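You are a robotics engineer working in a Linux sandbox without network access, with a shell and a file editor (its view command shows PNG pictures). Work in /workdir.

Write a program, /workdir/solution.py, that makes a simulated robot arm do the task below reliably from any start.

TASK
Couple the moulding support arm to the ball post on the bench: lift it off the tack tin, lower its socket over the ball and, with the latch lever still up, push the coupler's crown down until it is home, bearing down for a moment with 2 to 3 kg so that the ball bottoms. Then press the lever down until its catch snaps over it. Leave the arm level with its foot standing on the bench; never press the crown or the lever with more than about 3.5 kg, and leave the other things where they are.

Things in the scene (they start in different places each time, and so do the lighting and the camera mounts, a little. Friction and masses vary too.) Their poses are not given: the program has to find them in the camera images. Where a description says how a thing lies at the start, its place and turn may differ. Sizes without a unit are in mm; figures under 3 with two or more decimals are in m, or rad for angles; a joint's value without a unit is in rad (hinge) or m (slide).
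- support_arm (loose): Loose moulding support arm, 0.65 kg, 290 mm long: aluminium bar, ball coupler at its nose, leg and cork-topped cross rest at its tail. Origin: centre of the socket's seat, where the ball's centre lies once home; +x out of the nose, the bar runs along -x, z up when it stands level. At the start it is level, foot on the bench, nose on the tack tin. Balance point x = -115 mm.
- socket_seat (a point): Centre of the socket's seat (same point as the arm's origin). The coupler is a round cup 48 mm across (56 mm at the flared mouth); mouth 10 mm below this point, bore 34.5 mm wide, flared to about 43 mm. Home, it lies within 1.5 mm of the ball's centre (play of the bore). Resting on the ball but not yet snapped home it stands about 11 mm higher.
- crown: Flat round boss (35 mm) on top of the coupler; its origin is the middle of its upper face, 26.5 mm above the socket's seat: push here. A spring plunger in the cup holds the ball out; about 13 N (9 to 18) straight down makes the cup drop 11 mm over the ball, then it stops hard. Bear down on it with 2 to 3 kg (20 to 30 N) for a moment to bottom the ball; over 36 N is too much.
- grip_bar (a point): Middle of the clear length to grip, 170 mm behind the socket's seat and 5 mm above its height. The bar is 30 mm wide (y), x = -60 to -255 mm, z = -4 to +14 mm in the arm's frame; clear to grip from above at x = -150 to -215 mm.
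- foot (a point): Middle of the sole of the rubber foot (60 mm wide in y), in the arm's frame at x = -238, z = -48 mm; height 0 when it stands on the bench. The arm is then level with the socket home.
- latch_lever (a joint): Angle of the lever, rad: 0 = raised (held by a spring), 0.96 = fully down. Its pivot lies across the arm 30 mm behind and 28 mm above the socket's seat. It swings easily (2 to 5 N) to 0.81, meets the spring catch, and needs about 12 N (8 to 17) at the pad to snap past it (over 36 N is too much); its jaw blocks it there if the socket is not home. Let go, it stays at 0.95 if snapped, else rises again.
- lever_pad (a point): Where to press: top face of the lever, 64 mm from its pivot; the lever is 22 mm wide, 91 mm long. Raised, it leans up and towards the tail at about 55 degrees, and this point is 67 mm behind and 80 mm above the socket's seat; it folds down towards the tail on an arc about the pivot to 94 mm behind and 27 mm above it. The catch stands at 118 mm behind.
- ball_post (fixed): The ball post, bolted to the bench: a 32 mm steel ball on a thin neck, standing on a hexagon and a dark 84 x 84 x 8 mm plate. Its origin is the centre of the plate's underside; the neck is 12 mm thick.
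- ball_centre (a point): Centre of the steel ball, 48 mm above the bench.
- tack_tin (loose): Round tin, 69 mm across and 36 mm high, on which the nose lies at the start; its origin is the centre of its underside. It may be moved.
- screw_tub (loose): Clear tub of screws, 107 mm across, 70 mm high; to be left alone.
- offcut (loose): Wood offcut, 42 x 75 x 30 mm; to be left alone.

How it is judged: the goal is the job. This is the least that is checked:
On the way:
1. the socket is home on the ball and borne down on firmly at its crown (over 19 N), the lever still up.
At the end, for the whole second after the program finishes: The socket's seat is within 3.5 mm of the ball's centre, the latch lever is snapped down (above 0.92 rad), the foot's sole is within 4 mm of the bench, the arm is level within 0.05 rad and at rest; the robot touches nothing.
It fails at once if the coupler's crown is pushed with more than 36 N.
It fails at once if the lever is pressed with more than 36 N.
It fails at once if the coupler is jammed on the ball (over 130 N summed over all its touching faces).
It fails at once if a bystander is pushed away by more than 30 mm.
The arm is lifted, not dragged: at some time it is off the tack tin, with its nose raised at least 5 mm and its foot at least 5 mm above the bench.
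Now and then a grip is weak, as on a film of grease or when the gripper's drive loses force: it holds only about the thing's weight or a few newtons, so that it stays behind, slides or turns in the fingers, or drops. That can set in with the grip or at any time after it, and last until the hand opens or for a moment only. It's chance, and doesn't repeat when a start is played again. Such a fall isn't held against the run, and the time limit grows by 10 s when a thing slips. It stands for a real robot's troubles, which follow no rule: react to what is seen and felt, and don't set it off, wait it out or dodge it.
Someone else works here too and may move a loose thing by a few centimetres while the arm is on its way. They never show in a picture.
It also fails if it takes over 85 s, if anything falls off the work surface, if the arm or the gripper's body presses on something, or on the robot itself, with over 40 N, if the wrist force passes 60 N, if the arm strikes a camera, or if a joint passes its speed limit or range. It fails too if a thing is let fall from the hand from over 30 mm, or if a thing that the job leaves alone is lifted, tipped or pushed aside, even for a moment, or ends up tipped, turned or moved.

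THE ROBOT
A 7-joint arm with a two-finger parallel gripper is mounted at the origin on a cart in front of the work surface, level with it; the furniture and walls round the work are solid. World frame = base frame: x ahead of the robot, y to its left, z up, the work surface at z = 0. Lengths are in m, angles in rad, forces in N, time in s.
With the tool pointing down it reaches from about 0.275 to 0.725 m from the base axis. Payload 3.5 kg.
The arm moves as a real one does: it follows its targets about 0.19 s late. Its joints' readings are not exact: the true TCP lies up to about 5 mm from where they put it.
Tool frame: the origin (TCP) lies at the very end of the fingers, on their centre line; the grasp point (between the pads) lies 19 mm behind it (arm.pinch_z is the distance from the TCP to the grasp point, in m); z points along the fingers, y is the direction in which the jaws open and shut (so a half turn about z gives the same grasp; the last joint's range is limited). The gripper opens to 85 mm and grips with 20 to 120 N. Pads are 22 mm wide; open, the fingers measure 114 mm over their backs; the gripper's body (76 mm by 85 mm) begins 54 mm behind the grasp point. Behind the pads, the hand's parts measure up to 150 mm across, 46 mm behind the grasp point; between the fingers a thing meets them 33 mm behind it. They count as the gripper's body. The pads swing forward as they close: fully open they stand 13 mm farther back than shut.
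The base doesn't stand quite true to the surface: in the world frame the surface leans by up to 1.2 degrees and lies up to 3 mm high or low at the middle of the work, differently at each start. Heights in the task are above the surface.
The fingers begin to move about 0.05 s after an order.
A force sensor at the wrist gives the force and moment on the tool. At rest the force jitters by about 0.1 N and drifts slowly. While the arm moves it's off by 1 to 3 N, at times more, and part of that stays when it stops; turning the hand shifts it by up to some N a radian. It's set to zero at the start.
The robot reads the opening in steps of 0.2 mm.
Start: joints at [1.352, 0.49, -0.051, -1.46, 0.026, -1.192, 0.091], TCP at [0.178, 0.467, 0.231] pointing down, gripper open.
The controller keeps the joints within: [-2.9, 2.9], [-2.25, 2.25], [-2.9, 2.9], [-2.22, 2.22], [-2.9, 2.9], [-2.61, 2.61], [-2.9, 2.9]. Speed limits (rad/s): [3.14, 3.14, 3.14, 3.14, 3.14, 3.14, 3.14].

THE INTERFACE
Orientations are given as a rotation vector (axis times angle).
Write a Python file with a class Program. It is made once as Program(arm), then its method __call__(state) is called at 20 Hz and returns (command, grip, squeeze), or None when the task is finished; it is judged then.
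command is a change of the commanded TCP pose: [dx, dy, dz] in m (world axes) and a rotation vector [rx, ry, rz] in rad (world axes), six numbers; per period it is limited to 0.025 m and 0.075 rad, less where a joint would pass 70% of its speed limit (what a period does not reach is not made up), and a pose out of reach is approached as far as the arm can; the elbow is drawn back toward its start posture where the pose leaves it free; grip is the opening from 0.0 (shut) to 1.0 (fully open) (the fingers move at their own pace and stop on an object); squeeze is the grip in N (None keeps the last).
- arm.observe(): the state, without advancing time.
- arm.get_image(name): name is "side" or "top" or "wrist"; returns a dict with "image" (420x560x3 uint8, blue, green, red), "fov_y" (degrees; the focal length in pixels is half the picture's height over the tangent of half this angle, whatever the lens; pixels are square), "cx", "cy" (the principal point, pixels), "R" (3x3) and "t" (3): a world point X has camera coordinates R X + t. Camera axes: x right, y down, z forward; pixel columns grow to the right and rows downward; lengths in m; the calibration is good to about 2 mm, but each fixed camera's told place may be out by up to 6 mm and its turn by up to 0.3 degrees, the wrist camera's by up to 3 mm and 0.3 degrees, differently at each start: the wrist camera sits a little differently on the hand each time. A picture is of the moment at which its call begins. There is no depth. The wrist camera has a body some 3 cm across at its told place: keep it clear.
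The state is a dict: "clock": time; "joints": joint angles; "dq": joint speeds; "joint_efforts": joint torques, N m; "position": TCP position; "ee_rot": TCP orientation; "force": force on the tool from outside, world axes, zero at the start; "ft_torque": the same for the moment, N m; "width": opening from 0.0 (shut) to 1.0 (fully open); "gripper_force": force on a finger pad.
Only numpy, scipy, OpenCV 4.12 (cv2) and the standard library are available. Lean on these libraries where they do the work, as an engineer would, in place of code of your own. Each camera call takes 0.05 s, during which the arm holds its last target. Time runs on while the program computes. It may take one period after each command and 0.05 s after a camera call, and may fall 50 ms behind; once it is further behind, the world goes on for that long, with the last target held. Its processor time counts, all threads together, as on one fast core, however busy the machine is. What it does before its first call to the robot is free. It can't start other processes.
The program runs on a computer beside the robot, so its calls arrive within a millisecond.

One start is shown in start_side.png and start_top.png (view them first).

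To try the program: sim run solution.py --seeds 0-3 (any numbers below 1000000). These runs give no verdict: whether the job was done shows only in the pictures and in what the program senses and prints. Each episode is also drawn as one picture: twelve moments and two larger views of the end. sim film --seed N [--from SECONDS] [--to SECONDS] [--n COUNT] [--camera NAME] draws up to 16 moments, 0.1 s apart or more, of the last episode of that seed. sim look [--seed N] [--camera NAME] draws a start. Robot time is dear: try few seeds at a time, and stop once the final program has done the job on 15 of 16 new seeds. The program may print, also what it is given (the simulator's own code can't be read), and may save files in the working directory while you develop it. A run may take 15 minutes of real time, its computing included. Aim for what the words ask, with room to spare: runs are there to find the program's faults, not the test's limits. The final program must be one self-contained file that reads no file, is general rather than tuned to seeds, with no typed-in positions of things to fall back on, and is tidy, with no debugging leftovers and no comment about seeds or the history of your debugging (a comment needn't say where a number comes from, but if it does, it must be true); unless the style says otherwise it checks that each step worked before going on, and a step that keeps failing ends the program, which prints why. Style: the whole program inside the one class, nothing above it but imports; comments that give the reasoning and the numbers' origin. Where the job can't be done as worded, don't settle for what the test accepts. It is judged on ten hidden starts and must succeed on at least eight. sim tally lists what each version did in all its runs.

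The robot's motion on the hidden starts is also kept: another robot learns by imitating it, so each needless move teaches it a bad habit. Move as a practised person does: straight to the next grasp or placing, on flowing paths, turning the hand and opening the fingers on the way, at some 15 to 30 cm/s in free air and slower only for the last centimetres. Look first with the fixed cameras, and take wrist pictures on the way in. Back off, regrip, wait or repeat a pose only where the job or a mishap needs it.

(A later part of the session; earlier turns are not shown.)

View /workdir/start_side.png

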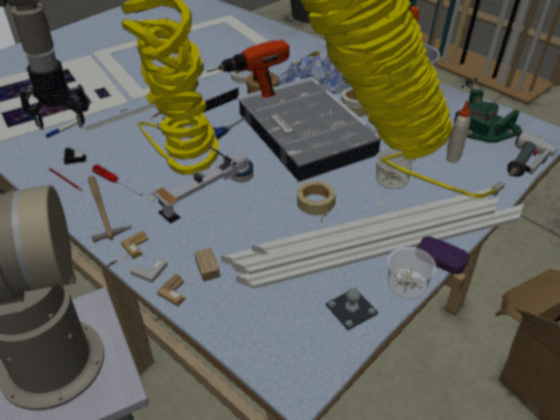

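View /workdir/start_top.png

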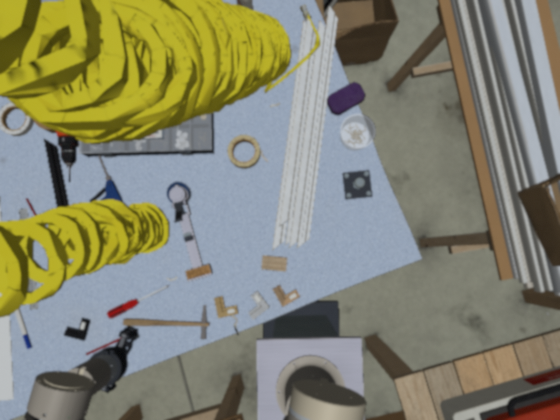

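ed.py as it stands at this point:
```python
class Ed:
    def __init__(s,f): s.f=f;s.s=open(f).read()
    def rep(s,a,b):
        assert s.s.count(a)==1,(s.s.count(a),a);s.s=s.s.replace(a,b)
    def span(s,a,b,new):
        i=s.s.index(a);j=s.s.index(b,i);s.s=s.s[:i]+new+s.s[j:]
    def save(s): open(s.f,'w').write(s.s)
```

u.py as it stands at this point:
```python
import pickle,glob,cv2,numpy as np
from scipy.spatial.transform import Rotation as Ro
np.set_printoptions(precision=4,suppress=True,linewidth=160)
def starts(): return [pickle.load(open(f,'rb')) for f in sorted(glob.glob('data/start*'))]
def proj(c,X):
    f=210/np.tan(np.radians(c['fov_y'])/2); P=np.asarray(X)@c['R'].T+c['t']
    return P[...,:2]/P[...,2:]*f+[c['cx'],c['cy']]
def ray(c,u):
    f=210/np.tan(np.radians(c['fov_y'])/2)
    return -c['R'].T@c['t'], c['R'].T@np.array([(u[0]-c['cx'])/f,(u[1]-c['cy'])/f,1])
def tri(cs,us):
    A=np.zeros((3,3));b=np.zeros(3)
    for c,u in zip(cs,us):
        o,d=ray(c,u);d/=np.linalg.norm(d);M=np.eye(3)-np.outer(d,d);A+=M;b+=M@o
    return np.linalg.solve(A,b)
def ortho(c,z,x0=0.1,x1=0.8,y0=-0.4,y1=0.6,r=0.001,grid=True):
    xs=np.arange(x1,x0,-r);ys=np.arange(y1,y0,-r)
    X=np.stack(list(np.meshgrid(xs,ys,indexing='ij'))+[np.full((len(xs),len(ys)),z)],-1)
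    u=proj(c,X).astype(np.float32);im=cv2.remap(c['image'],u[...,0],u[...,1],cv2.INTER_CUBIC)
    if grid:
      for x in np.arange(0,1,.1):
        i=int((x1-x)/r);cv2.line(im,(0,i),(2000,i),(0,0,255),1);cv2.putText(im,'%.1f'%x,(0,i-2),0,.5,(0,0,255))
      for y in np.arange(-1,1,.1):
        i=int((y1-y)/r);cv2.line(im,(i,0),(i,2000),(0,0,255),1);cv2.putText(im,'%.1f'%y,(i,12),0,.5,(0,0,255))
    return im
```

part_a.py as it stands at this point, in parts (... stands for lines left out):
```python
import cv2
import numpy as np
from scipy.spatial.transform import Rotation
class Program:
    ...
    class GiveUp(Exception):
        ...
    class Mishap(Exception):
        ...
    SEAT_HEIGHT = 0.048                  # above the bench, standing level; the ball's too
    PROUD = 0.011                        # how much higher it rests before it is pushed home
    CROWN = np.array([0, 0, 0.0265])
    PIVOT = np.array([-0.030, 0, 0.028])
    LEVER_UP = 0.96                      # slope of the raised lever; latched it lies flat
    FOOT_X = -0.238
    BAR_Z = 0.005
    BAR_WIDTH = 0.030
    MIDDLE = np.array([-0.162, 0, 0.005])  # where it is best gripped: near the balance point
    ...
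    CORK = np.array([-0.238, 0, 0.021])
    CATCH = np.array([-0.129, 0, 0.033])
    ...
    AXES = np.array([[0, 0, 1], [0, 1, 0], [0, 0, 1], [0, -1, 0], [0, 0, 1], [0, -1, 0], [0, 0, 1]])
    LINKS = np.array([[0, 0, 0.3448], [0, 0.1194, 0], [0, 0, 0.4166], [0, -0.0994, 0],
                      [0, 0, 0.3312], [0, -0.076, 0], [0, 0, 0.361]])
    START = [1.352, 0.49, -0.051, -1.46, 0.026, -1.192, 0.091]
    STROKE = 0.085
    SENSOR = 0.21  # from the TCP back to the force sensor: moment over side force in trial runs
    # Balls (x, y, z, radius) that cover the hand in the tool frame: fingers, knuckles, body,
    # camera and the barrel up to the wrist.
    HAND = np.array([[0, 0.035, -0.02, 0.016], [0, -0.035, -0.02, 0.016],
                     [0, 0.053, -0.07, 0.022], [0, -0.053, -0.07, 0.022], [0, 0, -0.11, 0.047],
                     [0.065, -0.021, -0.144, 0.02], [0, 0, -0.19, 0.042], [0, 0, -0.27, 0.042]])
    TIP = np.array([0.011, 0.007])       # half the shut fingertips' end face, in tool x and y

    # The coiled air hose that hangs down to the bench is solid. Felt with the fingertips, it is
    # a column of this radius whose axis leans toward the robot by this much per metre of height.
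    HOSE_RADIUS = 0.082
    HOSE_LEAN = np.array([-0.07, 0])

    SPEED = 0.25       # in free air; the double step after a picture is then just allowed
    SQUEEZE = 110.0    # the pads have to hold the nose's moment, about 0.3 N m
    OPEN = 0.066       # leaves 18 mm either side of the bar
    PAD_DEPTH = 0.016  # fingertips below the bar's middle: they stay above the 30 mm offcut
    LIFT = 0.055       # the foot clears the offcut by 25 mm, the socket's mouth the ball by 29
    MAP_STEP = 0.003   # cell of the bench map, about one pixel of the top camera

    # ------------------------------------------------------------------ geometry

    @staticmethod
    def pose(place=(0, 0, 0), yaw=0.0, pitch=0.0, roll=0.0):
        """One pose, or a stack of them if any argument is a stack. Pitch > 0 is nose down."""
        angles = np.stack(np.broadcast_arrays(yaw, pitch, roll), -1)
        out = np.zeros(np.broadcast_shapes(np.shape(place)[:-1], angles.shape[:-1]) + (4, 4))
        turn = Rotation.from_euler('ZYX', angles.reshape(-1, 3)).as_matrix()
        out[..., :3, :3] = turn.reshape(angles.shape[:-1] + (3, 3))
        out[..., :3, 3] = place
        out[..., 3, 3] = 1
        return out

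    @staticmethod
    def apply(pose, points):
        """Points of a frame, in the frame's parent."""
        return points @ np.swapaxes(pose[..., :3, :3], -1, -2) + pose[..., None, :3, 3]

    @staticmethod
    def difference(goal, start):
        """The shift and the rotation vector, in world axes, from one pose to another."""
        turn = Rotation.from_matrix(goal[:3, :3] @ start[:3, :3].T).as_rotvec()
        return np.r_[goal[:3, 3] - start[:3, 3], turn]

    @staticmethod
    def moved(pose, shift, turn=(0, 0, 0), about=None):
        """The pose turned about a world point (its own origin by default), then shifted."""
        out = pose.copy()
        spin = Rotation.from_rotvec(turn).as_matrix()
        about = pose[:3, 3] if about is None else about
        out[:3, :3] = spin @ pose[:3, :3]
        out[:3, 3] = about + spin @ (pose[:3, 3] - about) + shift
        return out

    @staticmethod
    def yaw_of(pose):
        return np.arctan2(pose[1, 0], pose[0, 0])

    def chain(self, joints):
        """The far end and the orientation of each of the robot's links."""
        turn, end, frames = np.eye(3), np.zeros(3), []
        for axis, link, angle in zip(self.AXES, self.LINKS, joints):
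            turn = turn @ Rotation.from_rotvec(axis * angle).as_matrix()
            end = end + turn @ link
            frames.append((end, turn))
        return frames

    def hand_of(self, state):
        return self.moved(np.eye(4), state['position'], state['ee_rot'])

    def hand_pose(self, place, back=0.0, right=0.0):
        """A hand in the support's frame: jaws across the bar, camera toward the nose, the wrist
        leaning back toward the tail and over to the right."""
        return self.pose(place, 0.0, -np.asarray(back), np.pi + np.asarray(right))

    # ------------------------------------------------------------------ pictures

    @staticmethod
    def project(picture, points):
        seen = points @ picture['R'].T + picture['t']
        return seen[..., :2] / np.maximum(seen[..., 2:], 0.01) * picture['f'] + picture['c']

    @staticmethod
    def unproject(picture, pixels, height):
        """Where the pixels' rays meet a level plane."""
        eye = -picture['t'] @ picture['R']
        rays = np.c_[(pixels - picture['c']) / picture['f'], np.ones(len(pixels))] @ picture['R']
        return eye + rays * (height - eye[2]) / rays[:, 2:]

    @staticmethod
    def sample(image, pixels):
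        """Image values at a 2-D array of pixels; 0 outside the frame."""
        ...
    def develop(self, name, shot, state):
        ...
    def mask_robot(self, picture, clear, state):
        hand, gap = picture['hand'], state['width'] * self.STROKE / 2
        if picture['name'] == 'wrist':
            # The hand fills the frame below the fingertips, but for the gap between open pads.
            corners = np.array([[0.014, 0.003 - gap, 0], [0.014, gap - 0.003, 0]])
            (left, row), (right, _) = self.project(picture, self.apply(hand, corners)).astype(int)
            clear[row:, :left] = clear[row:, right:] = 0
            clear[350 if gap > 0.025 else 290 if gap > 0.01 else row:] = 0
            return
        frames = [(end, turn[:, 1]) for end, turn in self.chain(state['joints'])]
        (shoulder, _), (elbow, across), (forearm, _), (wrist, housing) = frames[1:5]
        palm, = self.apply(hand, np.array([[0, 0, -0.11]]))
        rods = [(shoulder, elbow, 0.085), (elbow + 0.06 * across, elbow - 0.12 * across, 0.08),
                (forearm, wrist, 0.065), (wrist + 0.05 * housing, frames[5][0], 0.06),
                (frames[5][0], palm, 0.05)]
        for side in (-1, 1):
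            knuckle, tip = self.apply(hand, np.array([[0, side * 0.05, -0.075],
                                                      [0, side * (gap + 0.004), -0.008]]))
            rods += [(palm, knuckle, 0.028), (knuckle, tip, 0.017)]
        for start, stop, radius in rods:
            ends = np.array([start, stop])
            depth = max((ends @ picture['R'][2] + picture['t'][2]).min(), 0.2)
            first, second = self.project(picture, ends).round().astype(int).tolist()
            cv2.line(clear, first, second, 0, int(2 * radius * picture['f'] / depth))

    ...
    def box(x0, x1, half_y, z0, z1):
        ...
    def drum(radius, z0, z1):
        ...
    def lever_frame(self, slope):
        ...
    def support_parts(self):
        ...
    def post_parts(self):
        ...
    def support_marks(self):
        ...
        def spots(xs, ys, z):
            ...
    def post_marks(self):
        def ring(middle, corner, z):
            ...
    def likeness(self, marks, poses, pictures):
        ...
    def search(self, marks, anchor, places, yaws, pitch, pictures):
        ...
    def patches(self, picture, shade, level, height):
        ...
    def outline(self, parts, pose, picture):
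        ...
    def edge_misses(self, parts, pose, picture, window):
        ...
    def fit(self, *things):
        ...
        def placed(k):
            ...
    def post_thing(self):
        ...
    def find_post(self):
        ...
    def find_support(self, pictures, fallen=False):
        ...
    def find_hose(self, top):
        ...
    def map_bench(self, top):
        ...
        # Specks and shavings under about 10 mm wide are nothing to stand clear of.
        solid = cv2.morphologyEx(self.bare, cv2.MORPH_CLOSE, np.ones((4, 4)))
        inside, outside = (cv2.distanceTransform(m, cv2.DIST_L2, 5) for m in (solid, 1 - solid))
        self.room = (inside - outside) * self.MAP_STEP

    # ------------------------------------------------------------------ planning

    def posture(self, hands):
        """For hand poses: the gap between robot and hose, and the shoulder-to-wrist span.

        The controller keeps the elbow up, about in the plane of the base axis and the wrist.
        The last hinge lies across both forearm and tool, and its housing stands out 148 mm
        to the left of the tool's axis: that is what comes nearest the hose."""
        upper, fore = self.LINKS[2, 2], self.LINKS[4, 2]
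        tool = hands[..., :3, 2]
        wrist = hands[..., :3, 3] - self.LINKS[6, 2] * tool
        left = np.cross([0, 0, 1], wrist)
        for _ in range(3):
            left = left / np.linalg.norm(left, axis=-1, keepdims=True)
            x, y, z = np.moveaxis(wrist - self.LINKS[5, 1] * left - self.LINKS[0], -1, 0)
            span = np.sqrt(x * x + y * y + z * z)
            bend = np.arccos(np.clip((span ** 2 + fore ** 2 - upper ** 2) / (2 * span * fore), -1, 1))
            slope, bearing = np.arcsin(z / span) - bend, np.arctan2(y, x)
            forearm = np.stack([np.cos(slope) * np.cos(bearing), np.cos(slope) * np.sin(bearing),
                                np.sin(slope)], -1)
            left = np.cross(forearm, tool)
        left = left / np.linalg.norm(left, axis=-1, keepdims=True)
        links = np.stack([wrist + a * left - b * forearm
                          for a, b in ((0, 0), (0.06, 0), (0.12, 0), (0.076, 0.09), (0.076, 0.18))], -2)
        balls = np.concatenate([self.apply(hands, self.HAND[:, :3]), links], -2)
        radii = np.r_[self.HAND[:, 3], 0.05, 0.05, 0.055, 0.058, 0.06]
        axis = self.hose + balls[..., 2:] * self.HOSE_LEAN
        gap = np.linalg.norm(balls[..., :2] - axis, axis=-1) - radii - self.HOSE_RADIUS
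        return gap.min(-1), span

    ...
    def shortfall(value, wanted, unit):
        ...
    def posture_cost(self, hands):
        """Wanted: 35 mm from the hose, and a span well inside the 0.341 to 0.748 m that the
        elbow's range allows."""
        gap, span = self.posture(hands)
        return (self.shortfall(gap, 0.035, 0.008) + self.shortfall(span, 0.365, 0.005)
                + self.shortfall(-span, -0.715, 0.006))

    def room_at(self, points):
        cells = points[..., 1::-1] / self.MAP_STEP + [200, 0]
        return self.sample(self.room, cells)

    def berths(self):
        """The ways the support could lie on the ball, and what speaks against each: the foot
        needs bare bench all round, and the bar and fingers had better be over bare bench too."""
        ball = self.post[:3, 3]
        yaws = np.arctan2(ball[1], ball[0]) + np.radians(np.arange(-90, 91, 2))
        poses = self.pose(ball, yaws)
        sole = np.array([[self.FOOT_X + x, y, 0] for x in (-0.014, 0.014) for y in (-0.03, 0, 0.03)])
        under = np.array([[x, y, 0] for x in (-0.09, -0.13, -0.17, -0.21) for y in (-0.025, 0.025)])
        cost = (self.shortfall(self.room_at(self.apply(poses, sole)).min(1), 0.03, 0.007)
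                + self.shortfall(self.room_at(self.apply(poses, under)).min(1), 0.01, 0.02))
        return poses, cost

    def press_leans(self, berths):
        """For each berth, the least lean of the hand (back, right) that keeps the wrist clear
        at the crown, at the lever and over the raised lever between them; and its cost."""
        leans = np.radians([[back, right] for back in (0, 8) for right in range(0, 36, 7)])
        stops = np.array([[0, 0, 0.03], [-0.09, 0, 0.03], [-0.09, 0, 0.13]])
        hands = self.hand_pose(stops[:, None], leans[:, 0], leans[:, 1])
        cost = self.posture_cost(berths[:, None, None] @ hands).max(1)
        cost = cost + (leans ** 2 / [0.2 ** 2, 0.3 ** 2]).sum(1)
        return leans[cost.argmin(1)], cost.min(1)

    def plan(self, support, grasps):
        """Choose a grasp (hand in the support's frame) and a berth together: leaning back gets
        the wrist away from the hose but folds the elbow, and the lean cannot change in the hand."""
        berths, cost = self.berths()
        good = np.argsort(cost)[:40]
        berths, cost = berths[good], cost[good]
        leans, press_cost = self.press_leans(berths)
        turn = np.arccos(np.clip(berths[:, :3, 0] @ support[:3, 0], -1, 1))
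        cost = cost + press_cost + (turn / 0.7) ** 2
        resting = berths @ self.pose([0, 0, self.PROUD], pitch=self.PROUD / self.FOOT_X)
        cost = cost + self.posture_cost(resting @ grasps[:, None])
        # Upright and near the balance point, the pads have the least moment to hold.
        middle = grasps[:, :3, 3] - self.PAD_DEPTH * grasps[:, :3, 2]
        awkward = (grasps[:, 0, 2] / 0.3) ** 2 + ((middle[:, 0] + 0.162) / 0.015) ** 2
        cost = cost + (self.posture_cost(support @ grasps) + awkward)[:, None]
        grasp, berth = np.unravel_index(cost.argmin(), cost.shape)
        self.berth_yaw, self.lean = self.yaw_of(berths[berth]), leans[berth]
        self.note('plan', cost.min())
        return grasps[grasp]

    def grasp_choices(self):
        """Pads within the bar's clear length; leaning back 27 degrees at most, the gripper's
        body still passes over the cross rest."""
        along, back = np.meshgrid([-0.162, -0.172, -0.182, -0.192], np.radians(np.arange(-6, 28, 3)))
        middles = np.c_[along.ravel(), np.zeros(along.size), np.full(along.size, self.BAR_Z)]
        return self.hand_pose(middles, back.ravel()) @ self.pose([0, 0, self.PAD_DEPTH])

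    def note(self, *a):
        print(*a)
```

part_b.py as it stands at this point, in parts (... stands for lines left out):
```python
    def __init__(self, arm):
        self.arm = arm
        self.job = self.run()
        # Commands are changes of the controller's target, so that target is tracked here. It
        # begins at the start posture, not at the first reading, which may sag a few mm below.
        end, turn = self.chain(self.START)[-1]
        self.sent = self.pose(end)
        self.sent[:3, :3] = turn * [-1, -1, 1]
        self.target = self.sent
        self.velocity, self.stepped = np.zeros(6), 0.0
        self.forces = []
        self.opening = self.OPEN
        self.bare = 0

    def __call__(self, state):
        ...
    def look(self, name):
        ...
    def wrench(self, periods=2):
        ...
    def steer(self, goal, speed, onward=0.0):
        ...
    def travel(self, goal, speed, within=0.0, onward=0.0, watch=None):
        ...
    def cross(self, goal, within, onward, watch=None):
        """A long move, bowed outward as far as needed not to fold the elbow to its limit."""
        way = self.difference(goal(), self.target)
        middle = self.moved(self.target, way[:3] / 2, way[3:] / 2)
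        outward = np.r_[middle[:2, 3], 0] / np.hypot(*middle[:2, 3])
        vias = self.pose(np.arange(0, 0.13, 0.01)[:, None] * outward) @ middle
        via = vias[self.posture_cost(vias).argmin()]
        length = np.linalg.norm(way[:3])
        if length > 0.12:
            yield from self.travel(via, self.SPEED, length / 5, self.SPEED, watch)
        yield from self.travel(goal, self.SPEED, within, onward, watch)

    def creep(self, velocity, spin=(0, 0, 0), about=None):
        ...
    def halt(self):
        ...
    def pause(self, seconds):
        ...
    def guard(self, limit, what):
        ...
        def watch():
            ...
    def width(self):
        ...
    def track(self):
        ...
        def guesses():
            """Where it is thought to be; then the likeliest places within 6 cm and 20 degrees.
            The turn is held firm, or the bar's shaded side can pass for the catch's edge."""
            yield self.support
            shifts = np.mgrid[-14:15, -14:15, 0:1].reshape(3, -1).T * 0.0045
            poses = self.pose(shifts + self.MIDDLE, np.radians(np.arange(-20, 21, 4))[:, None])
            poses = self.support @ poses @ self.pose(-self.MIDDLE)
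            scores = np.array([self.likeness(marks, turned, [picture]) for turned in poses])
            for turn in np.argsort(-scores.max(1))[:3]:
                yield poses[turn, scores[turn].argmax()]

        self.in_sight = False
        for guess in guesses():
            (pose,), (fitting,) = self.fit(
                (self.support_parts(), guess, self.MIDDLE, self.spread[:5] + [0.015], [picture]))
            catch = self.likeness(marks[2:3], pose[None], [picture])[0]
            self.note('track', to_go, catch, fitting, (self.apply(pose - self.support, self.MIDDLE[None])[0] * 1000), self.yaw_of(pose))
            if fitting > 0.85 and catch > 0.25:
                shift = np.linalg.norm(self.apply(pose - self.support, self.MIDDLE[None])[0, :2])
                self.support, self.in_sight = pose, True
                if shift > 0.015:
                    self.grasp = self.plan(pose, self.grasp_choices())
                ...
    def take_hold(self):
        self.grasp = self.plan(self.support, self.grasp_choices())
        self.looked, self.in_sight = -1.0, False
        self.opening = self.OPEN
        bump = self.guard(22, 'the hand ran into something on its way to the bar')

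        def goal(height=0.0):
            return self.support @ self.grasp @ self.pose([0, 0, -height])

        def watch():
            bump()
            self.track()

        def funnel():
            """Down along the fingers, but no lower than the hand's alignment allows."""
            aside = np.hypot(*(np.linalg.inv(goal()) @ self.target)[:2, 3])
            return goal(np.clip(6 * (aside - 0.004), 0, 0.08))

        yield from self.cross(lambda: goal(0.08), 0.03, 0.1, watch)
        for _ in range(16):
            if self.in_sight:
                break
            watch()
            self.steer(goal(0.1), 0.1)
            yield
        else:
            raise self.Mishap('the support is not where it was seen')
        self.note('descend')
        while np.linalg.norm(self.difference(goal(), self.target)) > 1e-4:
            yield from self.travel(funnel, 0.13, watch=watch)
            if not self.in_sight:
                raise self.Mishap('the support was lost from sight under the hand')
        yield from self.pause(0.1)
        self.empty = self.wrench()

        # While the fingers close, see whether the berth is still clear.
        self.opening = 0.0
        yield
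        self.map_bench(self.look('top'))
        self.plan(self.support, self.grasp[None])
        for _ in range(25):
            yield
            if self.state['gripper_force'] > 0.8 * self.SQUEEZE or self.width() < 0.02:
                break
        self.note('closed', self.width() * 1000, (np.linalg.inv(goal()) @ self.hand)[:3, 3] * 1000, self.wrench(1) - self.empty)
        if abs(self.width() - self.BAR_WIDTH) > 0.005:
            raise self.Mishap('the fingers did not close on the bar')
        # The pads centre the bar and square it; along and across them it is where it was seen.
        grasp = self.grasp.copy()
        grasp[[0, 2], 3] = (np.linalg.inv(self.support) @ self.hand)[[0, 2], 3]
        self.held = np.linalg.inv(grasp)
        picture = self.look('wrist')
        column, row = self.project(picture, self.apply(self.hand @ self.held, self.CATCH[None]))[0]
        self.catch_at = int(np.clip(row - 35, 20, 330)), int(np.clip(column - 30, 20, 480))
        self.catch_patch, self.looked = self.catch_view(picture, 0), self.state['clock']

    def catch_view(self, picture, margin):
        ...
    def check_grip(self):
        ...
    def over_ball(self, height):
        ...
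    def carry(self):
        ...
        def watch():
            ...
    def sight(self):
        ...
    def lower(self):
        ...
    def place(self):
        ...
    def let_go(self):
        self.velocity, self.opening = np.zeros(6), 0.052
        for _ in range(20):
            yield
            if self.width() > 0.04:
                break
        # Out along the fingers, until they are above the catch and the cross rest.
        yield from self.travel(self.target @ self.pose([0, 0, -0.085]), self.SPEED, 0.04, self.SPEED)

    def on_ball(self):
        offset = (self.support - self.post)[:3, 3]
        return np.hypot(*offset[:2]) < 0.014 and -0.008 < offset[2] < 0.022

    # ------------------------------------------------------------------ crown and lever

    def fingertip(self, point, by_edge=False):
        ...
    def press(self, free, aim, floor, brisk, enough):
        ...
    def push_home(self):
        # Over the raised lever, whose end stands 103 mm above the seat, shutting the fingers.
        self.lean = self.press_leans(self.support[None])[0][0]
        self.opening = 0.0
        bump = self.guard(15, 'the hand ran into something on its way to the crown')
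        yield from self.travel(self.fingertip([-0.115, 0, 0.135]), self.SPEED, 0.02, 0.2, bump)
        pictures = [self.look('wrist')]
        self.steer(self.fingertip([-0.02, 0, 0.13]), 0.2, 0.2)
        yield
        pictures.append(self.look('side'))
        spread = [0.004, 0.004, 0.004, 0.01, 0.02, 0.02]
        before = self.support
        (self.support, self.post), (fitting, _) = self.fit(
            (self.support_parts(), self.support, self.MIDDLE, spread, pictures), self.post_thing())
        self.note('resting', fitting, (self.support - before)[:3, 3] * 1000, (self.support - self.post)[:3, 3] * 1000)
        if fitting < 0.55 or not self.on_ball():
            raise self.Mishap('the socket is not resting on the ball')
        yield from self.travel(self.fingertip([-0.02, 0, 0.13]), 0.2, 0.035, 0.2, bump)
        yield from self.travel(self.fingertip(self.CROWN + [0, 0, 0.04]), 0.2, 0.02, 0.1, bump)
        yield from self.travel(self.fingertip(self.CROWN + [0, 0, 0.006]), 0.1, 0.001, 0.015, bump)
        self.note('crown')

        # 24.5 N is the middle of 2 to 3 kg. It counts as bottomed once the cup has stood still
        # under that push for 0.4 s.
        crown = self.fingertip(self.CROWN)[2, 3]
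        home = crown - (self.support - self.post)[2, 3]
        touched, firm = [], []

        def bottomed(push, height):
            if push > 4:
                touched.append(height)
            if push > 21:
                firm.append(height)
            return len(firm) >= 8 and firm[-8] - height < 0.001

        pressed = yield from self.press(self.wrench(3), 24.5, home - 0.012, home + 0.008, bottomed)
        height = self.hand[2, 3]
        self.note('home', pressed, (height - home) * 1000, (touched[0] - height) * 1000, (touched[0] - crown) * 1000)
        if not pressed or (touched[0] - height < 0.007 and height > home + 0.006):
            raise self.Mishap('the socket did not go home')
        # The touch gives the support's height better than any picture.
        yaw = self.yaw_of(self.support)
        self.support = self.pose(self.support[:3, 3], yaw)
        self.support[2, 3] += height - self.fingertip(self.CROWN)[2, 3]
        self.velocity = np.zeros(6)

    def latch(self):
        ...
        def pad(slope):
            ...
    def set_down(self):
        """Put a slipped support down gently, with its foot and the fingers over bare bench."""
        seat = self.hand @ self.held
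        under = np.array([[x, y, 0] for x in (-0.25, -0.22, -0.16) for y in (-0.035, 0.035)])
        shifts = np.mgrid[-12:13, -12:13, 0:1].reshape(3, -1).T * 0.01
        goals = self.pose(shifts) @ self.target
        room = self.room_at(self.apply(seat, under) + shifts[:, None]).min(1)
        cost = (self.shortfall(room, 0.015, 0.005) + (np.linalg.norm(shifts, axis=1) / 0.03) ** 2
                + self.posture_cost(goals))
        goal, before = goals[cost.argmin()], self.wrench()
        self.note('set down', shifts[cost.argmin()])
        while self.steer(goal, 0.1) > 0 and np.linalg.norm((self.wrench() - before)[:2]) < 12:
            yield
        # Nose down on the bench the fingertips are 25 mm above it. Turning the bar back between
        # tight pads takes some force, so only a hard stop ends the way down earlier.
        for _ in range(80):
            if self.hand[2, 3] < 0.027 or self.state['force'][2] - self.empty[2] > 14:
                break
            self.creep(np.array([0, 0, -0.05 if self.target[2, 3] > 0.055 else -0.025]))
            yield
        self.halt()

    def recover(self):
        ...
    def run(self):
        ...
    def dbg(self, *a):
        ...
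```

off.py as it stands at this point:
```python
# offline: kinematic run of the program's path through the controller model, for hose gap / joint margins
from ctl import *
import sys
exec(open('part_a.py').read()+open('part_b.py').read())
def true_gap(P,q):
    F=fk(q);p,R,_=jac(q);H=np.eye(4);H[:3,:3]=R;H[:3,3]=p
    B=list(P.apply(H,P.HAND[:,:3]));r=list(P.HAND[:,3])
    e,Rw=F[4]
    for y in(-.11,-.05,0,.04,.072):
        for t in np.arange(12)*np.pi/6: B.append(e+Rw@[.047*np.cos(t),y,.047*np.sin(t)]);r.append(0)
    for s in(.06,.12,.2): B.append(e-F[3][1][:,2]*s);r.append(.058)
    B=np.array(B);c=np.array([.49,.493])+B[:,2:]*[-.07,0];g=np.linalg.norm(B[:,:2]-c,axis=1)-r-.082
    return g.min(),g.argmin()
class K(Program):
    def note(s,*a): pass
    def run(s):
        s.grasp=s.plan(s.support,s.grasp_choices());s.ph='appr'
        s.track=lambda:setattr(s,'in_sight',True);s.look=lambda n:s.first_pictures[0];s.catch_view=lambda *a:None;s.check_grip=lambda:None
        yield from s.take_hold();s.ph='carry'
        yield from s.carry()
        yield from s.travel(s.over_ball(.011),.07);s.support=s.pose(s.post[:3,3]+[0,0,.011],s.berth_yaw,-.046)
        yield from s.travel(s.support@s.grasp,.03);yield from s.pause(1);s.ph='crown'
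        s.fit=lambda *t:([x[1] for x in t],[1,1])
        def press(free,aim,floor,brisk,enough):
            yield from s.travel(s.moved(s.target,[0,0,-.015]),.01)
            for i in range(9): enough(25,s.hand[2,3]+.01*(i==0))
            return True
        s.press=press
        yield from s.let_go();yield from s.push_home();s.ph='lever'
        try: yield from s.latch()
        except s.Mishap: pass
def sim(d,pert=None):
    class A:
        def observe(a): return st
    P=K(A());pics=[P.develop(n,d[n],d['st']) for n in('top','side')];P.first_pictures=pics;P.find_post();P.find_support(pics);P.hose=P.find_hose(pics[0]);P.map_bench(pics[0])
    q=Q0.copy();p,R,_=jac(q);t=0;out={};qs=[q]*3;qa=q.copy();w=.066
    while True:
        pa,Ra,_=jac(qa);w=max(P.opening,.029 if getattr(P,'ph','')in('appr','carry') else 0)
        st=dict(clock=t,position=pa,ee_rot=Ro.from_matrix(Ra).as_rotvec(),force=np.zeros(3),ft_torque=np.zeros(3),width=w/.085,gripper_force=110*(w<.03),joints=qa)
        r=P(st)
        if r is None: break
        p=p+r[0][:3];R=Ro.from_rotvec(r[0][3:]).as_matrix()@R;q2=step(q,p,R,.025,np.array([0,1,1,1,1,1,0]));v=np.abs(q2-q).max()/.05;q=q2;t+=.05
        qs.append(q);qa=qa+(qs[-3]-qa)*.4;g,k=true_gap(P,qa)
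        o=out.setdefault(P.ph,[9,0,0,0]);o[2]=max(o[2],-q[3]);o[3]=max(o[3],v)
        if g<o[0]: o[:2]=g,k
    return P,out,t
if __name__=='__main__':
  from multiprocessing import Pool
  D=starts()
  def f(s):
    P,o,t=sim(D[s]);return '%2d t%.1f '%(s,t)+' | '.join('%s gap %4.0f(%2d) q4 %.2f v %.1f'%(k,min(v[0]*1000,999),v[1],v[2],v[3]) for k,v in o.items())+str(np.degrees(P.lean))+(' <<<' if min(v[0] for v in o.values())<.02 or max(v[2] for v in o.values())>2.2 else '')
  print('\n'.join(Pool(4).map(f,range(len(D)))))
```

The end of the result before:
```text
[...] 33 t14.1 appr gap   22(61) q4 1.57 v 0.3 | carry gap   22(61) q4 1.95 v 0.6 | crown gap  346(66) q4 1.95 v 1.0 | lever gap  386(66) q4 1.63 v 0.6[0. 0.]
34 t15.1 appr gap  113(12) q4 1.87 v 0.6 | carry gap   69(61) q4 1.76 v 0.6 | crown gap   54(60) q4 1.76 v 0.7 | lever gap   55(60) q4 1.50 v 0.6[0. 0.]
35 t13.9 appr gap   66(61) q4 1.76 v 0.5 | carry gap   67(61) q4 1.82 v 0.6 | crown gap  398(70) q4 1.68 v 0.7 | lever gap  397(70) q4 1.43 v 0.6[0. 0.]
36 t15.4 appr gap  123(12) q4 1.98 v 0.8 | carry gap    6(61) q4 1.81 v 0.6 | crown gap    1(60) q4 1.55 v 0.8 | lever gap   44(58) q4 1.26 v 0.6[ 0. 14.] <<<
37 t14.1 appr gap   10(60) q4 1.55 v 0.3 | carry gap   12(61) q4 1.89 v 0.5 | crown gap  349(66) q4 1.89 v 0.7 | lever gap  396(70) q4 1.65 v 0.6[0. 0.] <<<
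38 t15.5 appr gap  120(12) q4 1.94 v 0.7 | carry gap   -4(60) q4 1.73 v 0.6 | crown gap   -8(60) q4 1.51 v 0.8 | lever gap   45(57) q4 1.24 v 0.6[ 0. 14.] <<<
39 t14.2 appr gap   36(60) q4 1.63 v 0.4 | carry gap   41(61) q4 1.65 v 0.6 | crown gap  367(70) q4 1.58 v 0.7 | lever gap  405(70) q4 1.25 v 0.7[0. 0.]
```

```bash
cd /workdir; python3 - <<'E'
from ed import Ed
a=Ed('part_a.py')
a.span("    @staticmethod\n    def difference","    @staticmethod\n    def moved",'''    @staticmethod
    def difference(goal, start):
        """The shift and the rotation vector, in world axes, from one pose to another."""
        turn = Rotation.from_matrix(goal[..., :3, :3] @ np.swapaxes(start[..., :3, :3], -1, -2))
        return np.concatenate([(goal - start)[..., :3, 3], turn.as_rotvec()], -1)

''')
a.span("    def chain(self","    def hand_of",'''    def chain(self, joints):
        """The pose at the far end of each of the robot's links; the last is the TCP's."""
        joints, frame, frames = np.asarray(joints), np.eye(4), []
        for k, (axis, link) in enumerate(zip(self.AXES, self.LINKS)):
            cross, angle = np.cross(np.eye(3), axis), joints[..., k, None, None]
            hinge = np.zeros(joints.shape[:-1] + (4, 4))
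            hinge[..., :3, :3] = np.eye(3) + np.sin(angle) * cross + (1 - np.cos(angle)) * (cross @ cross)
            hinge[..., :3, 3], hinge[..., 3, 3] = hinge[..., :3, :3] @ link, 1
            frame = frame @ hinge
            frames.append(frame)
        frames[-1] = frame * [-1, -1, 1, 1]  # the tool frame is half a turn from the flange's
        return frames

''')
a.rep("frames = [(end, turn[:, 1]) for end, turn in self.chain(state['joints'])]","frames = [(frame[:3, 3], frame[:3, 1]) for frame in self.chain(state['joints'])]")
a.span("    def posture(self","    def room_at",'''    @staticmethod
    def shortfall(value, wanted, unit):
        return (np.maximum(wanted - value, 0) / unit) ** 2

    def posture_cost(self, joints, frames):
        """Wanted: 45 mm from the hose; the elbow neither folded to its limit of 2.22 rad nor
        stretched; the wrist not straight, where its other joints would have to spin."""
        balls = np.concatenate([self.apply(frames[6], self.HAND[:, :3]),
                                self.apply(frames[4], self.WRIST[:, :3])], -2)
        radii = np.r_[self.HAND[:, 3], self.WRIST[:, 3]]
        axis = self.hose + balls[..., 2:] * self.HOSE_LEAN
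        gap = (np.linalg.norm(balls[..., :2] - axis, axis=-1) - radii).min(-1) - self.HOSE_RADIUS
        elbow, wrist = -joints[..., 3], -joints[..., 5]
        return (self.shortfall(gap, 0.045, 0.012) + self.shortfall(gap, 0.015, 0.004)
                + self.shortfall(-elbow, -2.12, 0.025) + self.shortfall(elbow, 0.6, 0.07)
                + self.shortfall(wrist, 0.3, 0.06))

    def rehearse(self, joints, legs):
        """Play a stack of candidate motions through a model of the controller. A leg is (goals,
        seconds, steps). Returns the last joints and the worst posture cost of each candidate.

        The elbow swivels as the arm moves, and swings the wrist's housing by centimetres, so the
        pose alone doesn't tell how near the hose is. As fitted to logged moves, the controller
        takes the least joint motion and draws joints 2 to 6 to the start posture at 0.5 per s."""
        joints = np.broadcast_to(joints, (len(legs[0][0]), 7))
        frames, worst = self.chain(joints), 0
        for goals, seconds, steps in legs:
            for left in range(steps, 0, -1):
                axes = [frame[:, :3, :3] @ axis for frame, axis in zip(frames, self.AXES)]
                roots = [0] + [frame[:, :3, 3] for frame in frames[:-1]]
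                axes, arms = np.stack(axes, 1), np.stack([frames[6][:, :3, 3] - r for r in roots], 1)
                effect = np.concatenate([np.cross(axes, arms), axes], -1)
                pull = 0.5 * seconds / steps * (self.START - joints) * [0, 1, 1, 1, 1, 1, 0]
                wanted = self.difference(goals, frames[6]) / left - (pull[:, None] @ effect)[:, 0]
                share = np.linalg.solve(effect.transpose(0, 2, 1) @ effect + 1e-4 * np.eye(6),
                                        wanted[..., None])
                joints = joints + pull + (effect @ share)[..., 0]
                frames = self.chain(joints)
                worst = np.maximum(worst, self.posture_cost(joints, frames))
        return joints, worst

    def halfway(self, starts, goals):
        """The middle of long moves, pushed outward if the wrist would pass within 0.385 m of the
        base axis, where the elbow nears its limit."""
        way = self.difference(goals, starts) / 2
        middle = np.array(np.broadcast_to(starts, np.shape(goals)))
        middle[..., :3, :3] = Rotation.from_rotvec(way[..., 3:]).as_matrix() @ middle[..., :3, :3]
        middle[..., :3, 3] += way[..., :3]
        wrist = middle[..., :2, 3] - self.LINKS[6, 2] * middle[..., :2, 2]
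        radius = np.linalg.norm(wrist, axis=-1, keepdims=True)
        middle[..., :2, 3] += wrist / radius * np.maximum(0.385 - radius, 0)
        return middle

''')
a.span("    def berths(self","    def grasp_choices",'''    def berths(self):
        """The usable ways for the support to lie on the ball, and what speaks against each. The
        foot needs bare bench all round: straight toward the robot it may be over the edge. The
        bar and fingers had better be over bare bench too."""
        ball = self.post[:3, 3]
        poses = self.pose(ball, np.arctan2(ball[1], ball[0]) + np.radians(np.arange(-90, 91, 3)))
        sole = np.array([[self.FOOT_X + x, y, 0] for x in (-0.016, 0.016) for y in (-0.03, 0, 0.03)])
        under = np.array([[x, y, 0] for x in (-0.09, -0.13, -0.17, -0.21) for y in (-0.025, 0.025)])
        cost = (self.shortfall(self.room_at(self.apply(poses, sole)).min(1), 0.028, 0.007)
                + self.shortfall(self.room_at(self.apply(poses, under)).min(1), 0.01, 0.02))
        usable = cost < cost.min() + 12
        return poses[usable], cost[usable]

    def press_leans(self, berths, joints):
        """For each berth, with the robot's joints as it lets go, the least lean of the hand
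        (back, right) that is safe over the lever, on the crown and on the lever; and its cost."""
        leans = np.radians([[back, right] for back in (0, 8) for right in range(0, 36, 7)])
        legs = [((berths[:, None] @ self.hand_pose(stop, *leans.T)).reshape(-1, 4, 4), seconds, steps)
                for stop, seconds, steps in (([-0.115, 0, 0.14], 0.5, 3), ([0, 0, 0.13], 0.5, 2),
                                             ([0, 0, 0.03], 2, 2), ([-0.09, 0, 0.03], 2, 2),
                                             ([-0.09, 0, 0.12], 1, 1))]
        _, cost = self.rehearse(np.repeat(joints, len(leans), 0), legs)
        cost = cost.reshape(len(berths), -1) + ((leans / [0.2, 0.3]) ** 2).sum(1)
        return leans[cost.argmin(1)], cost.min(1)

    def plan(self, grasps):
        """Choose a grasp (the hand in the support's frame) and a berth together: leaning back
        takes the wrist away from the hose but folds the elbow, and the lean stays as it is while
        the support is held."""
        hands, back = self.support @ grasps, self.pose([0, 0, -self.STAND_OFF])
        lift = self.pose([0, 0, self.LIFT])
        seconds = np.linalg.norm((hands[0] - self.hand)[:3, 3]) / self.SPEED
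        approach = [(hands @ back, seconds, 8)] if seconds > 0.3 else []
        joints, cost = self.rehearse(self.state['joints'],
                                     approach + [(hands, 1.2, 2), (lift @ hands, 0.4, 1)])
        # Upright and near the balance point, the pads have the least moment to hold.
        along = grasps[:, 0, 3] - self.PAD_DEPTH * grasps[:, 0, 2]
        cost = cost + (grasps[:, 0, 2] / 0.3) ** 2 + ((along - self.MIDDLE[0]) / 0.018) ** 2
        good = np.argsort(cost)[:14]
        berths, berth_cost = self.berths()
        grasp, berth = (index.ravel() for index in np.meshgrid(good, np.arange(len(berths))))

        resting = berths @ self.pose([0, 0, self.PROUD], pitch=self.PROUD / self.FOOT_X)
        placed = resting[berth] @ grasps[grasp]
        joints, carry_cost = self.rehearse(joints[grasp], [
            (self.halfway(lift @ hands[grasp], lift @ placed), 0.9, 4), (lift @ placed, 1.1, 4),
            (placed, 1.5, 2), (self.pose([0, 0, 0.05]) @ placed, 1, 1)])
        cost = (cost[grasp] + carry_cost).reshape(len(berths), -1)
        best = cost.argmin(1) + np.arange(len(berths)) * len(good)
        turn = np.arccos(np.clip(berths[:, :3, 0] @ self.support[:3, 0], -1, 1))
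        cost = (cost.min(1) + berth_cost + self.press_leans(berths, joints[best])[1]
                + (turn / 0.7) ** 2)
        self.grasp, self.berth_yaw = grasps[grasp[best[cost.argmin()]]], self.yaw_of(berths[cost.argmin()])
        self.note('plan', cost.min(), self.grasp[0, 3] - self.PAD_DEPTH * self.grasp[0, 2], np.degrees(np.arcsin(self.grasp[0, 2])), np.degrees(self.berth_yaw))

''')
a.rep("    TIP = np","""    # The same for the last hinge's housing, which stands out 148 mm to the left of the tool's
    # axis, and for the forearm; in the frame at the end of link 5. Sized in the camera pictures.
    WRIST = np.array([[0, -0.076, 0, 0.055], [0, -0.015, 0, 0.052], [0, 0.044, 0, 0.055],
                      [0, 0, -0.09, 0.058], [0, 0, -0.18, 0.06]])
    TIP = np""")
a.rep("[0, 0.053, -0.07, 0.022], [0, -0.053, -0.07, 0.022]","[0, 0.055, -0.068, 0.018], [0, -0.055, -0.068, 0.018]")
a.rep("    MAP_STEP =","    STAND_OFF = 0.08   # the hand comes in along its fingers from this far back\n    MAP_STEP =")
a.rep("OPEN = 0.066       # leaves 18 mm","OPEN = 0.064       # leaves 17 mm")
a.save()
b=Ed('part_b.py')
b.span("        end, turn = self.chain(self.START)","        self.velocity, self.stepped = np.zeros(6), 0.0","        self.target = self.sent = self.chain(self.START)[-1]\n")
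b.span('        """A long move, bowed',"        yield from self.travel(goal, self.SPEED, within",'''        """A long move at full speed, bowed outward if need be."""
        length = np.linalg.norm((goal() - self.target)[:3, 3])
        if length > 0.15:
            via = self.halfway(self.target, goal())
            yield from self.travel(via, self.SPEED, length / 6, self.SPEED, watch)
''')
b.rep("self.grasp = self.plan(pose, self.grasp_choices())","self.plan(self.grasp_choices())")
b.rep("self.grasp = self.plan(self.support, self.grasp_choices())","self.plan(self.grasp_choices())")
b.rep("self.plan(self.support, self.grasp[None])","self.plan(self.grasp[None])")
b.rep("0, 0.08))","0, self.STAND_OFF))")
b.rep("goal(0.08), 0.03","goal(self.STAND_OFF), 0.03")
b.rep("self.press_leans(self.support[None])[0][0]","self.press_leans(self.support[None], self.state['joints'][None])[0][0]")
b.rep("self.posture_cost(goals))","self.rehearse(self.state['joints'], [(goals, 0.5, 2)])[1])")
b.span("        # Out along the fingers, until","    def on_ball","""        # Straight up, until the fingers are above the catch and the cross rest.
        yield from self.travel(self.moved(self.target, [0, 0, 0.085]), self.SPEED, 0.04, self.SPEED)

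""")
b.save()
o=Ed('off.py')
o.rep("s.grasp=s.plan(s.support,s.grasp_choices());s.ph='appr'","s.ph='appr'")
o.rep("+str(np.degrees(P.lean))","+' %s gx %.3f tilt %.0f yaw %.0f'%(np.degrees(P.lean).round(),P.grasp[0,3]-.016*P.grasp[0,2],np.degrees(np.arcsin(P.grasp[0,2])),np.degrees(P.berth_yaw))")
o.rep("[9,0,0,0]","[9,0,0,0,9]");o.rep("o[3]=max(o[3],v)","o[3]=max(o[3],v);o[4]=min(o[4],-q[5])")
o.rep("q4 %.2f v %.1f'%(k,min(v[0]*1000,999),v[1],v[2],v[3])","q4 %.2f q6 %.2f v %.1f'%(k[0:2],min(v[0]*1000,999),v[1],v[2],v[4],v[3])")
o.rep("w=.066","w=.064")
o.save()
E
OMP_NUM_THREADS=1 python3 off.py; python3 - <<'E'
import time
from u import *
exec(open('part_a.py').read()+open('part_b.py').read())
for d in starts()[:4]:
    P=Program(None);pics=[P.develop(n,d[n],d['st']) for n in('top','side')];P.first_pictures=pics;P.find_post();P.find_support(pics);P.hose=P.find_hose(pics[0]);P.map_bench(pics[0]);P.state=d['st'];P.hand=P.hand_of(d['st'])
    t=time.process_time();P.plan(P.grasp_choices());t1=time.process_time();P.plan(P.grasp[None]);print(t1-t,time.process_time()-t1,P.hose)
E
```

```text
 0 t15.8 ap gap   96( 5) q4 1.88 q6 0.49 v 0.6 | ca gap   44( 5) q4 1.81 q6 0.47 v 0.4 | cr gap   12(60) q4 1.69 q6 0.48 v 1.1 | le gap   20( 3) q4 1.14 q6 1.14 v 0.7 [ 0. 21.] gx -0.162 tilt 9 yaw 30 <<<
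 1 t13.8 ap gap   25(60) q4 1.60 q6 0.71 v 0.4 | ca gap   32(61) q4 2.04 q6 0.37 v 0.4 | cr gap  297(64) q4 2.04 q6 0.37 v 1.0 | le gap  326(66) q4 1.75 q6 0.73 v 0.6 [0. 0.] gx -0.162 tilt 3 yaw -23
 2 t15.4 ap gap  101( 5) q4 1.91 q6 0.53 v 0.7 | ca gap   48(49) q4 1.82 q6 0.54 v 0.6 | cr gap   25(60) q4 1.69 q6 0.54 v 1.0 | le gap   34( 3) q4 1.34 q6 0.97 v 0.6 [ 0. 21.] gx -0.162 tilt 6 yaw 19
 3 t13.9 ap gap   22( 5) q4 1.61 q6 0.61 v 0.4 | ca gap   40( 3) q4 2.11 q6 0.27 v 0.6 | cr gap  303(63) q4 2.10 q6 0.28 v 1.2 | le gap  344(66) q4 1.73 q6 0.75 v 0.6 [0. 0.] gx -0.172 tilt 6 yaw -25
 4 t15.2 ap gap  102( 5) q4 1.88 q6 0.58 v 0.6 | ca gap   30(61) q4 1.74 q6 0.55 v 0.5 | cr gap   30(60) q4 1.65 q6 0.55 v 1.0 | le gap   62(57) q4 1.20 q6 1.08 v 0.7 [ 0. 14.] gx -0.162 tilt 6 yaw 25
 5 t14.1 ap gap    5( 3) q4 1.57 q6 0.61 v 0.6 | ca gap    4( 3) q4 2.00 q6 0.22 v 0.7 | cr gap  271(63) q4 1.99 q6 0.22 v 1.3 | le gap  378(66) q4 1.52 q6 0.86 v 0.6 [0. 0.] gx -0.182 tilt 12 yaw -37 <<<
 6 t15.9 ap gap  108( 5) q4 1.88 q6 0.69 v 0.7 | ca gap   47(49) q4 1.79 q6 0.65 v 0.8 | cr gap   38(60) q4 1.66 q6 0.65 v 0.6 | le gap   39(60) q4 1.60 q6 0.74 v 0.5 [0. 7.] gx -0.162 tilt 3 yaw -26
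 7 t14.3 ap gap   29( 5) q4 1.59 q6 0.66 v 0.5 | ca gap   39( 3) q4 2.03 q6 0.31 v 0.7 | cr gap  325(64) q4 2.03 q6 0.31 v 1.1 | le gap  390(70) q4 1.69 q6 0.76 v 0.6 [0. 0.] gx -0.162 tilt 6 yaw -37
 8 t15.2 ap gap  108( 5) q4 1.88 q6 0.69 v 0.6 | ca gap   83(61) q4 1.85 q6 0.55 v 0.6 | cr gap   56(58) q4 1.84 q6 0.55 v 0.7 | le gap   56(58) q4 1.57 q6 0.84 v 0.6 [0. 7.] gx -0.162 tilt 0 yaw 16
 9 t15.0 ap gap  -11( 3) q4 1.54 q6 0.62 v 0.6 | ca gap  -13( 3) q4 2.07 q6 0.36 v 1.0 | cr gap  412(70) q4 1.77 q6 0.56 v 1.0 | le gap  408(70) q4 1.36 q6 0.96 v 0.5 [0. 0.] gx -0.192 tilt 12 yaw 30 <<<
10 t15.5 ap gap  107( 5) q4 1.83 q6 0.79 v 0.6 | ca gap   39(61) q4 1.71 q6 0.69 v 0.7 | cr gap   52(49) q4 1.66 q6 0.69 v 0.6 | le gap   53(60) q4 1.66 q6 0.70 v 0.5 [0. 7.] gx -0.162 tilt 0 yaw -34
11 t15.0 ap gap  100( 5) q4 1.86 q6 0.60 v 0.6 | ca gap   47(61) q4 1.77 q6 0.59 v 0.5 | cr gap   41(60) q4 1.71 q6 0.59 v 0.7 | le gap   54(59) q4 1.47 q6 0.85 v 0.6 [0. 7.] gx -0.162 tilt 3 yaw -5
12 t14.3 ap gap   42(61) q4 1.65 q6 0.60 v 0.4 | ca gap   41(61) q4 1.97 q6 0.36 v 0.7 | cr gap  357(66) q4 1.97 q6 0.37 v 1.2 | le gap  398(70) q4 1.58 q6 0.84 v 0.6 [0. 0.] gx -0.162 tilt 6 yaw -23
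13 t14.6 ap gap  -10( 3) q4 1.52 q6 0.73 v 0.6 | ca gap   -2( 3) q4 1.92 q6 0.26 v 0.7 | cr gap  299(64) q4 1.90 q6 0.27 v 1.5 | le gap  382(70) q4 1.41 q6 0.92 v 0.6 [0. 0.] gx -0.162 tilt 12 yaw -29 <<<
14 t14.5 ap gap   28( 5) q4 1.69 q6 0.46 v 0.4 | ca gap   34( 3) q4 2.00 q6 0.39 v 0.8 | cr gap  434(70) q4 1.85 q6 0.40 v 1.3 | le gap  438(70) q4 1.32 q6 0.98 v 0.6 [0. 0.] gx -0.172 tilt 12 yaw 5
15 t15.6 ap gap  107( 5) q4 1.83 q6 0.77 v 0.6 | ca gap   41(49) q4 1.71 q6 0.69 v 0.7 | cr gap   18(60) q4 1.64 q6 0.69 v 0.6 | le gap   18(60) q4 1.59 q6 0.74 v 0.5 [0. 7.] gx -0.162 tilt 0 yaw -23 <<<
16 t14.2 ap gap   50(61) q4 1.70 q6 0.63 v 0.4 | ca gap   51(61) q4 1.91 q6 0.46 v 0.7 | cr gap  369(66) q4 1.91 q6 0.46 v 0.9 | le gap  415(70) q4 1.59 q6 0.83 v 0.6 [0. 0.] gx -0.162 tilt 3 yaw -33
17 t15.6 ap gap  106( 5) q4 1.84 q6 0.73 v 0.6 | ca gap   63(61) q4 1.77 q6 0.66 v 0.8 | cr gap   41(60) q4 1.72 q6 0.66 v 0.6 | le gap   46(60) q4 1.68 q6 0.78 v 0.5 [0. 0.] gx -0.162 tilt 0 yaw -43
18 t14.0 ap gap   36( 5) q4 1.66 q6 0.64 v 0.3 | ca gap   49(49) q4 1.90 q6 0.45 v 0.6 | cr gap  345(66) q4 1.90 q6 0.45 v 0.9 | le gap  403(70) q4 1.62 q6 0.80 v 0.6 [0. 0.] gx -0.162 tilt 3 yaw -39
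19 t14.0 ap gap   24( 5) q4 1.59 q6 0.65 v 0.5 | ca gap   33( 3) q4 2.11 q6 0.26 v 0.7 | cr gap  284(62) q4 2.10 q6 0.27 v 1.2 | le gap  328(66) q4 1.76 q6 0.72 v 0.6 [0. 0.] gx -0.162 tilt 6 yaw -26
20 t14.0 ap gap   45( 5) q4 1.68 q6 0.56 v 0.3 | ca gap   46(61) q4 1.99 q6 0.37 v 0.6 | cr gap  347(67) q4 1.99 q6 0.37 v 1.2 | le gap  377(66) q4 1.62 q6 0.82 v 0.6 [0. 0.] gx -0.162 tilt 6 yaw -17
21 t15.9 ap gap  105( 5) q4 1.82 q6 0.79 v 0.6 | ca gap   29( 3) q4 1.74 q6 0.70 v 0.6 | cr gap   16( 3) q4 1.64 q6 0.67 v 0.6 | le gap   16(60) q4 1.65 q6 0.62 v 0.5 [ 0. 14.] gx -0.162 tilt 0 yaw -17 <<<
22 t14.5 ap gap   34( 5) q4 1.76 q6 0.39 v 0.5 | ca gap   32( 5) q4 2.06 q6 0.30 v 1.0 | cr gap  437(70) q4 1.82 q6 0.41 v 1.3 | le gap  437(70) q4 1.25 q6 1.02 v 0.6 [0. 0.] gx -0.172 tilt 15 yaw 12
23 t15.5 ap gap  104( 5) q4 1.83 q6 0.71 v 0.6 | ca gap   63(61) q4 1.79 q6 0.59 v 0.4 | cr gap   26( 3) q4 1.76 q6 0.60 v 0.9 | le gap   26( 3) q4 1.42 q6 0.99 v 0.5 [ 0. 21.] gx -0.162 tilt 0 yaw 30
24 t14.0 ap gap   23( 5) q4 1.63 q6 0.55 v 0.4 | ca gap   29(61) q4 2.02 q6 0.28 v 0.7 | cr gap  364(67) q4 2.01 q6 0.28 v 1.3 | le gap  374(66) q4 1.58 q6 0.82 v 0.6 [0. 0.] gx -0.162 tilt 9 yaw -6
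25 t15.4 ap gap  109(12) q4 1.84 q6 0.76 v 0.6 | ca gap   48(61) q4 1.76 q6 0.63 v 0.5 | cr gap   40(60) q4 1.72 q6 0.63 v 0.7 | le gap   42(58) q4 1.46 q6 0.90 v 0.6 [ 0. 14.] gx -0.162 tilt 0 yaw 17
26 t15.4 ap gap  109(12) q4 1.89 q6 0.71 v 0.7 | ca gap   44(61) q4 1.78 q6 0.62 v 0.6 | cr gap   48(60) q4 1.72 q6 0.62 v 0.7 | le gap   65(57) q4 1.46 q6 0.91 v 0.6 [ 0. 14.] gx -0.162 tilt 0 yaw 18
27 t13.9 ap gap   39(61) q4 1.65 q6 0.65 v 0.3 | ca gap   39(61) q4 1.96 q6 0.41 v 0.6 | cr gap  325(66) q4 1.96 q6 0.41 v 1.0 | le gap  367(66) q4 1.65 q6 0.78 v 0.6 [0. 0.] gx -0.162 tilt 3 yaw -27
28 t15.4 ap gap  101( 5) q4 1.84 q6 0.64 v 0.6 | ca gap   49(49) q4 1.75 q6 0.59 v 0.5 | cr gap   30(60) q4 1.68 q6 0.59 v 0.7 | le gap   33(59) q4 1.47 q6 0.82 v 0.6 [ 0. 14.] gx -0.162 tilt 3 yaw 4
29 t15.3 ap gap  105( 5) q4 1.86 q6 0.68 v 0.6 | ca gap   48(61) q4 1.79 q6 0.67 v 0.7 | cr gap   51(60) q4 1.68 q6 0.67 v 0.6 | le gap   50(60) q4 1.67 q6 0.68 v 0.5 [0. 7.] gx -0.162 tilt 0 yaw -33
30 t15.8 ap gap  107( 5) q4 1.90 q6 0.63 v 0.7 | ca gap   49(61) q4 1.81 q6 0.50 v 0.6 | cr gap   39(60) q4 1.73 q6 0.50 v 1.0 | le gap   43( 3) q4 1.30 q6 1.05 v 0.6 [ 0. 21.] gx -0.162 tilt 6 yaw 28
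31 t14.1 ap gap   23( 5) q4 1.63 q6 0.55 v 0.4 | ca gap   28(61) q4 2.02 q6 0.27 v 0.5 | cr gap  305(64) q4 2.02 q6 0.27 v 1.3 | le gap  367(66) q4 1.65 q6 0.79 v 0.6 [0. 0.] gx -0.162 tilt 9 yaw -30
32 t14.5 ap gap   13( 5) q4 1.57 q6 0.63 v 0.6 | ca gap   13( 3) q4 2.03 q6 0.30 v 0.8 | cr gap  399(67) q4 1.97 q6 0.31 v 1.3 | le gap  415(70) q4 1.44 q6 0.91 v 0.6 [0. 0.] gx -0.182 tilt 9 yaw -10 <<<
33 t14.0 ap gap   32( 5) q4 1.64 q6 0.61 v 0.3 | ca gap   48(49) q4 2.02 q6 0.33 v 0.7 | cr gap  337(66) q4 2.02 q6 0.33 v 1.1 | le gap  385(66) q4 1.63 q6 0.80 v 0.6 [0. 0.] gx -0.172 tilt 6 yaw -25
34 t15.1 ap gap  109(12) q4 1.85 q6 0.74 v 0.6 | ca gap   69(61) q4 1.76 q6 0.60 v 0.6 | cr gap   54(60) q4 1.76 q6 0.60 v 0.7 | le gap   55(60) q4 1.50 q6 0.88 v 0.6 [0. 0.] gx -0.162 tilt 0 yaw 1
35 t13.9 ap gap   66(61) q4 1.76 q6 0.64 v 0.5 | ca gap   67(61) q4 1.82 q6 0.66 v 0.6 | cr gap  398(70) q4 1.68 q6 0.66 v 0.7 | le gap  397(70) q4 1.43 q6 0.91 v 0.6 [0. 0.] gx -0.162 tilt 0 yaw 18
36 t15.2 ap gap  107( 5) q4 1.90 q6 0.62 v 0.7 | ca gap   46(60) q4 1.75 q6 0.64 v 0.5 | cr gap   44(67) q4 1.58 q6 0.66 v 1.0 | le gap   44(67) q4 1.14 q6 1.12 v 0.7 [0. 7.] gx -0.162 tilt 3 yaw 36
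37 t14.2 ap gap   30( 5) q4 1.65 q6 0.59 v 0.3 | ca gap   48(49) q4 1.97 q6 0.38 v 0.6 | cr gap  327(65) q4 1.97 q6 0.38 v 1.1 | le gap  394(70) q4 1.64 q6 0.81 v 0.6 [0. 0.] gx -0.162 tilt 6 yaw -37
38 t15.2 ap gap  102( 5) q4 1.89 q6 0.56 v 0.7 | ca gap   36(61) q4 1.73 q6 0.58 v 0.5 | cr gap   34(60) q4 1.61 q6 0.58 v 1.1 | le gap   44(57) q4 1.14 q6 1.10 v 0.8 [0. 7.] gx -0.162 tilt 6 yaw 26
39 t14.2 ap gap   44(61) q4 1.66 q6 0.64 v 0.4 | ca gap   44(61) q4 1.70 q6 0.62 v 0.6 | cr gap  357(66) q4 1.63 q6 0.62 v 0.9 | le gap  404(70) q4 1.25 q6 1.02 v 0.7 [0. 0.] gx -0.162 tilt 3 yaw -24
post 0.3822859190404415 1.0
support 1.2823229909408838 0.9448818897637795 [ 0.6442 -0.1552  0.0403] [-0.4147  0.0046  0.0028]
plan 4.34520910978909 -0.162 9.0 29.80487409125048
plan 4.345196038378528 -0.162 9.0 29.80487409125048
0.06388313200000018 0.03624583399999981 [0.4928 0.5043]
post 0.37560651637613773 1.0
support 1.2313275430351496 0.959349593495935 [0.6299 0.2848 0.0401] [0.3256 0.0088 0.0018]
plan 4.9700595888115755 -0.162 3.0000000000000004 -22.55848465577451
plan 4.969975044246258 -0.162 3.0000000000000004 -22.55848465577451
0.02870452000000001 0.019808806999999984 [0.4842 0.5117]
post 0.3837647307664156 1.0
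support 1.3432063898071647 0.9185185185185185 [ 0.6333 -0.1038  0.0407] [-0.0037 -0.0073  0.0062]
plan 2.0111810801936243 -0.162 6.000000000000001 13.073283337972
plan 1.8917058282725112 -0.162 6.000000000000001 19.073283337971997
0.06625719400000007 0.038308706000000026 [0.4965 0.5034]
post 0.4400670174509287 0.9655172413793104
support 1.1450957143679261 0.9416666666666667 [0.6002 0.307  0.0422] [-0.0208 -0.0122  0.0016]
plan 5.276160342848832 -0.172 6.000000000000001 -24.743735572305557
plan 5.275908270999604 -0.172 6.000000000000001 -24.743735572305557
0.02709861899999999 0.01876274599999994 [0.4877 0.4951]
```

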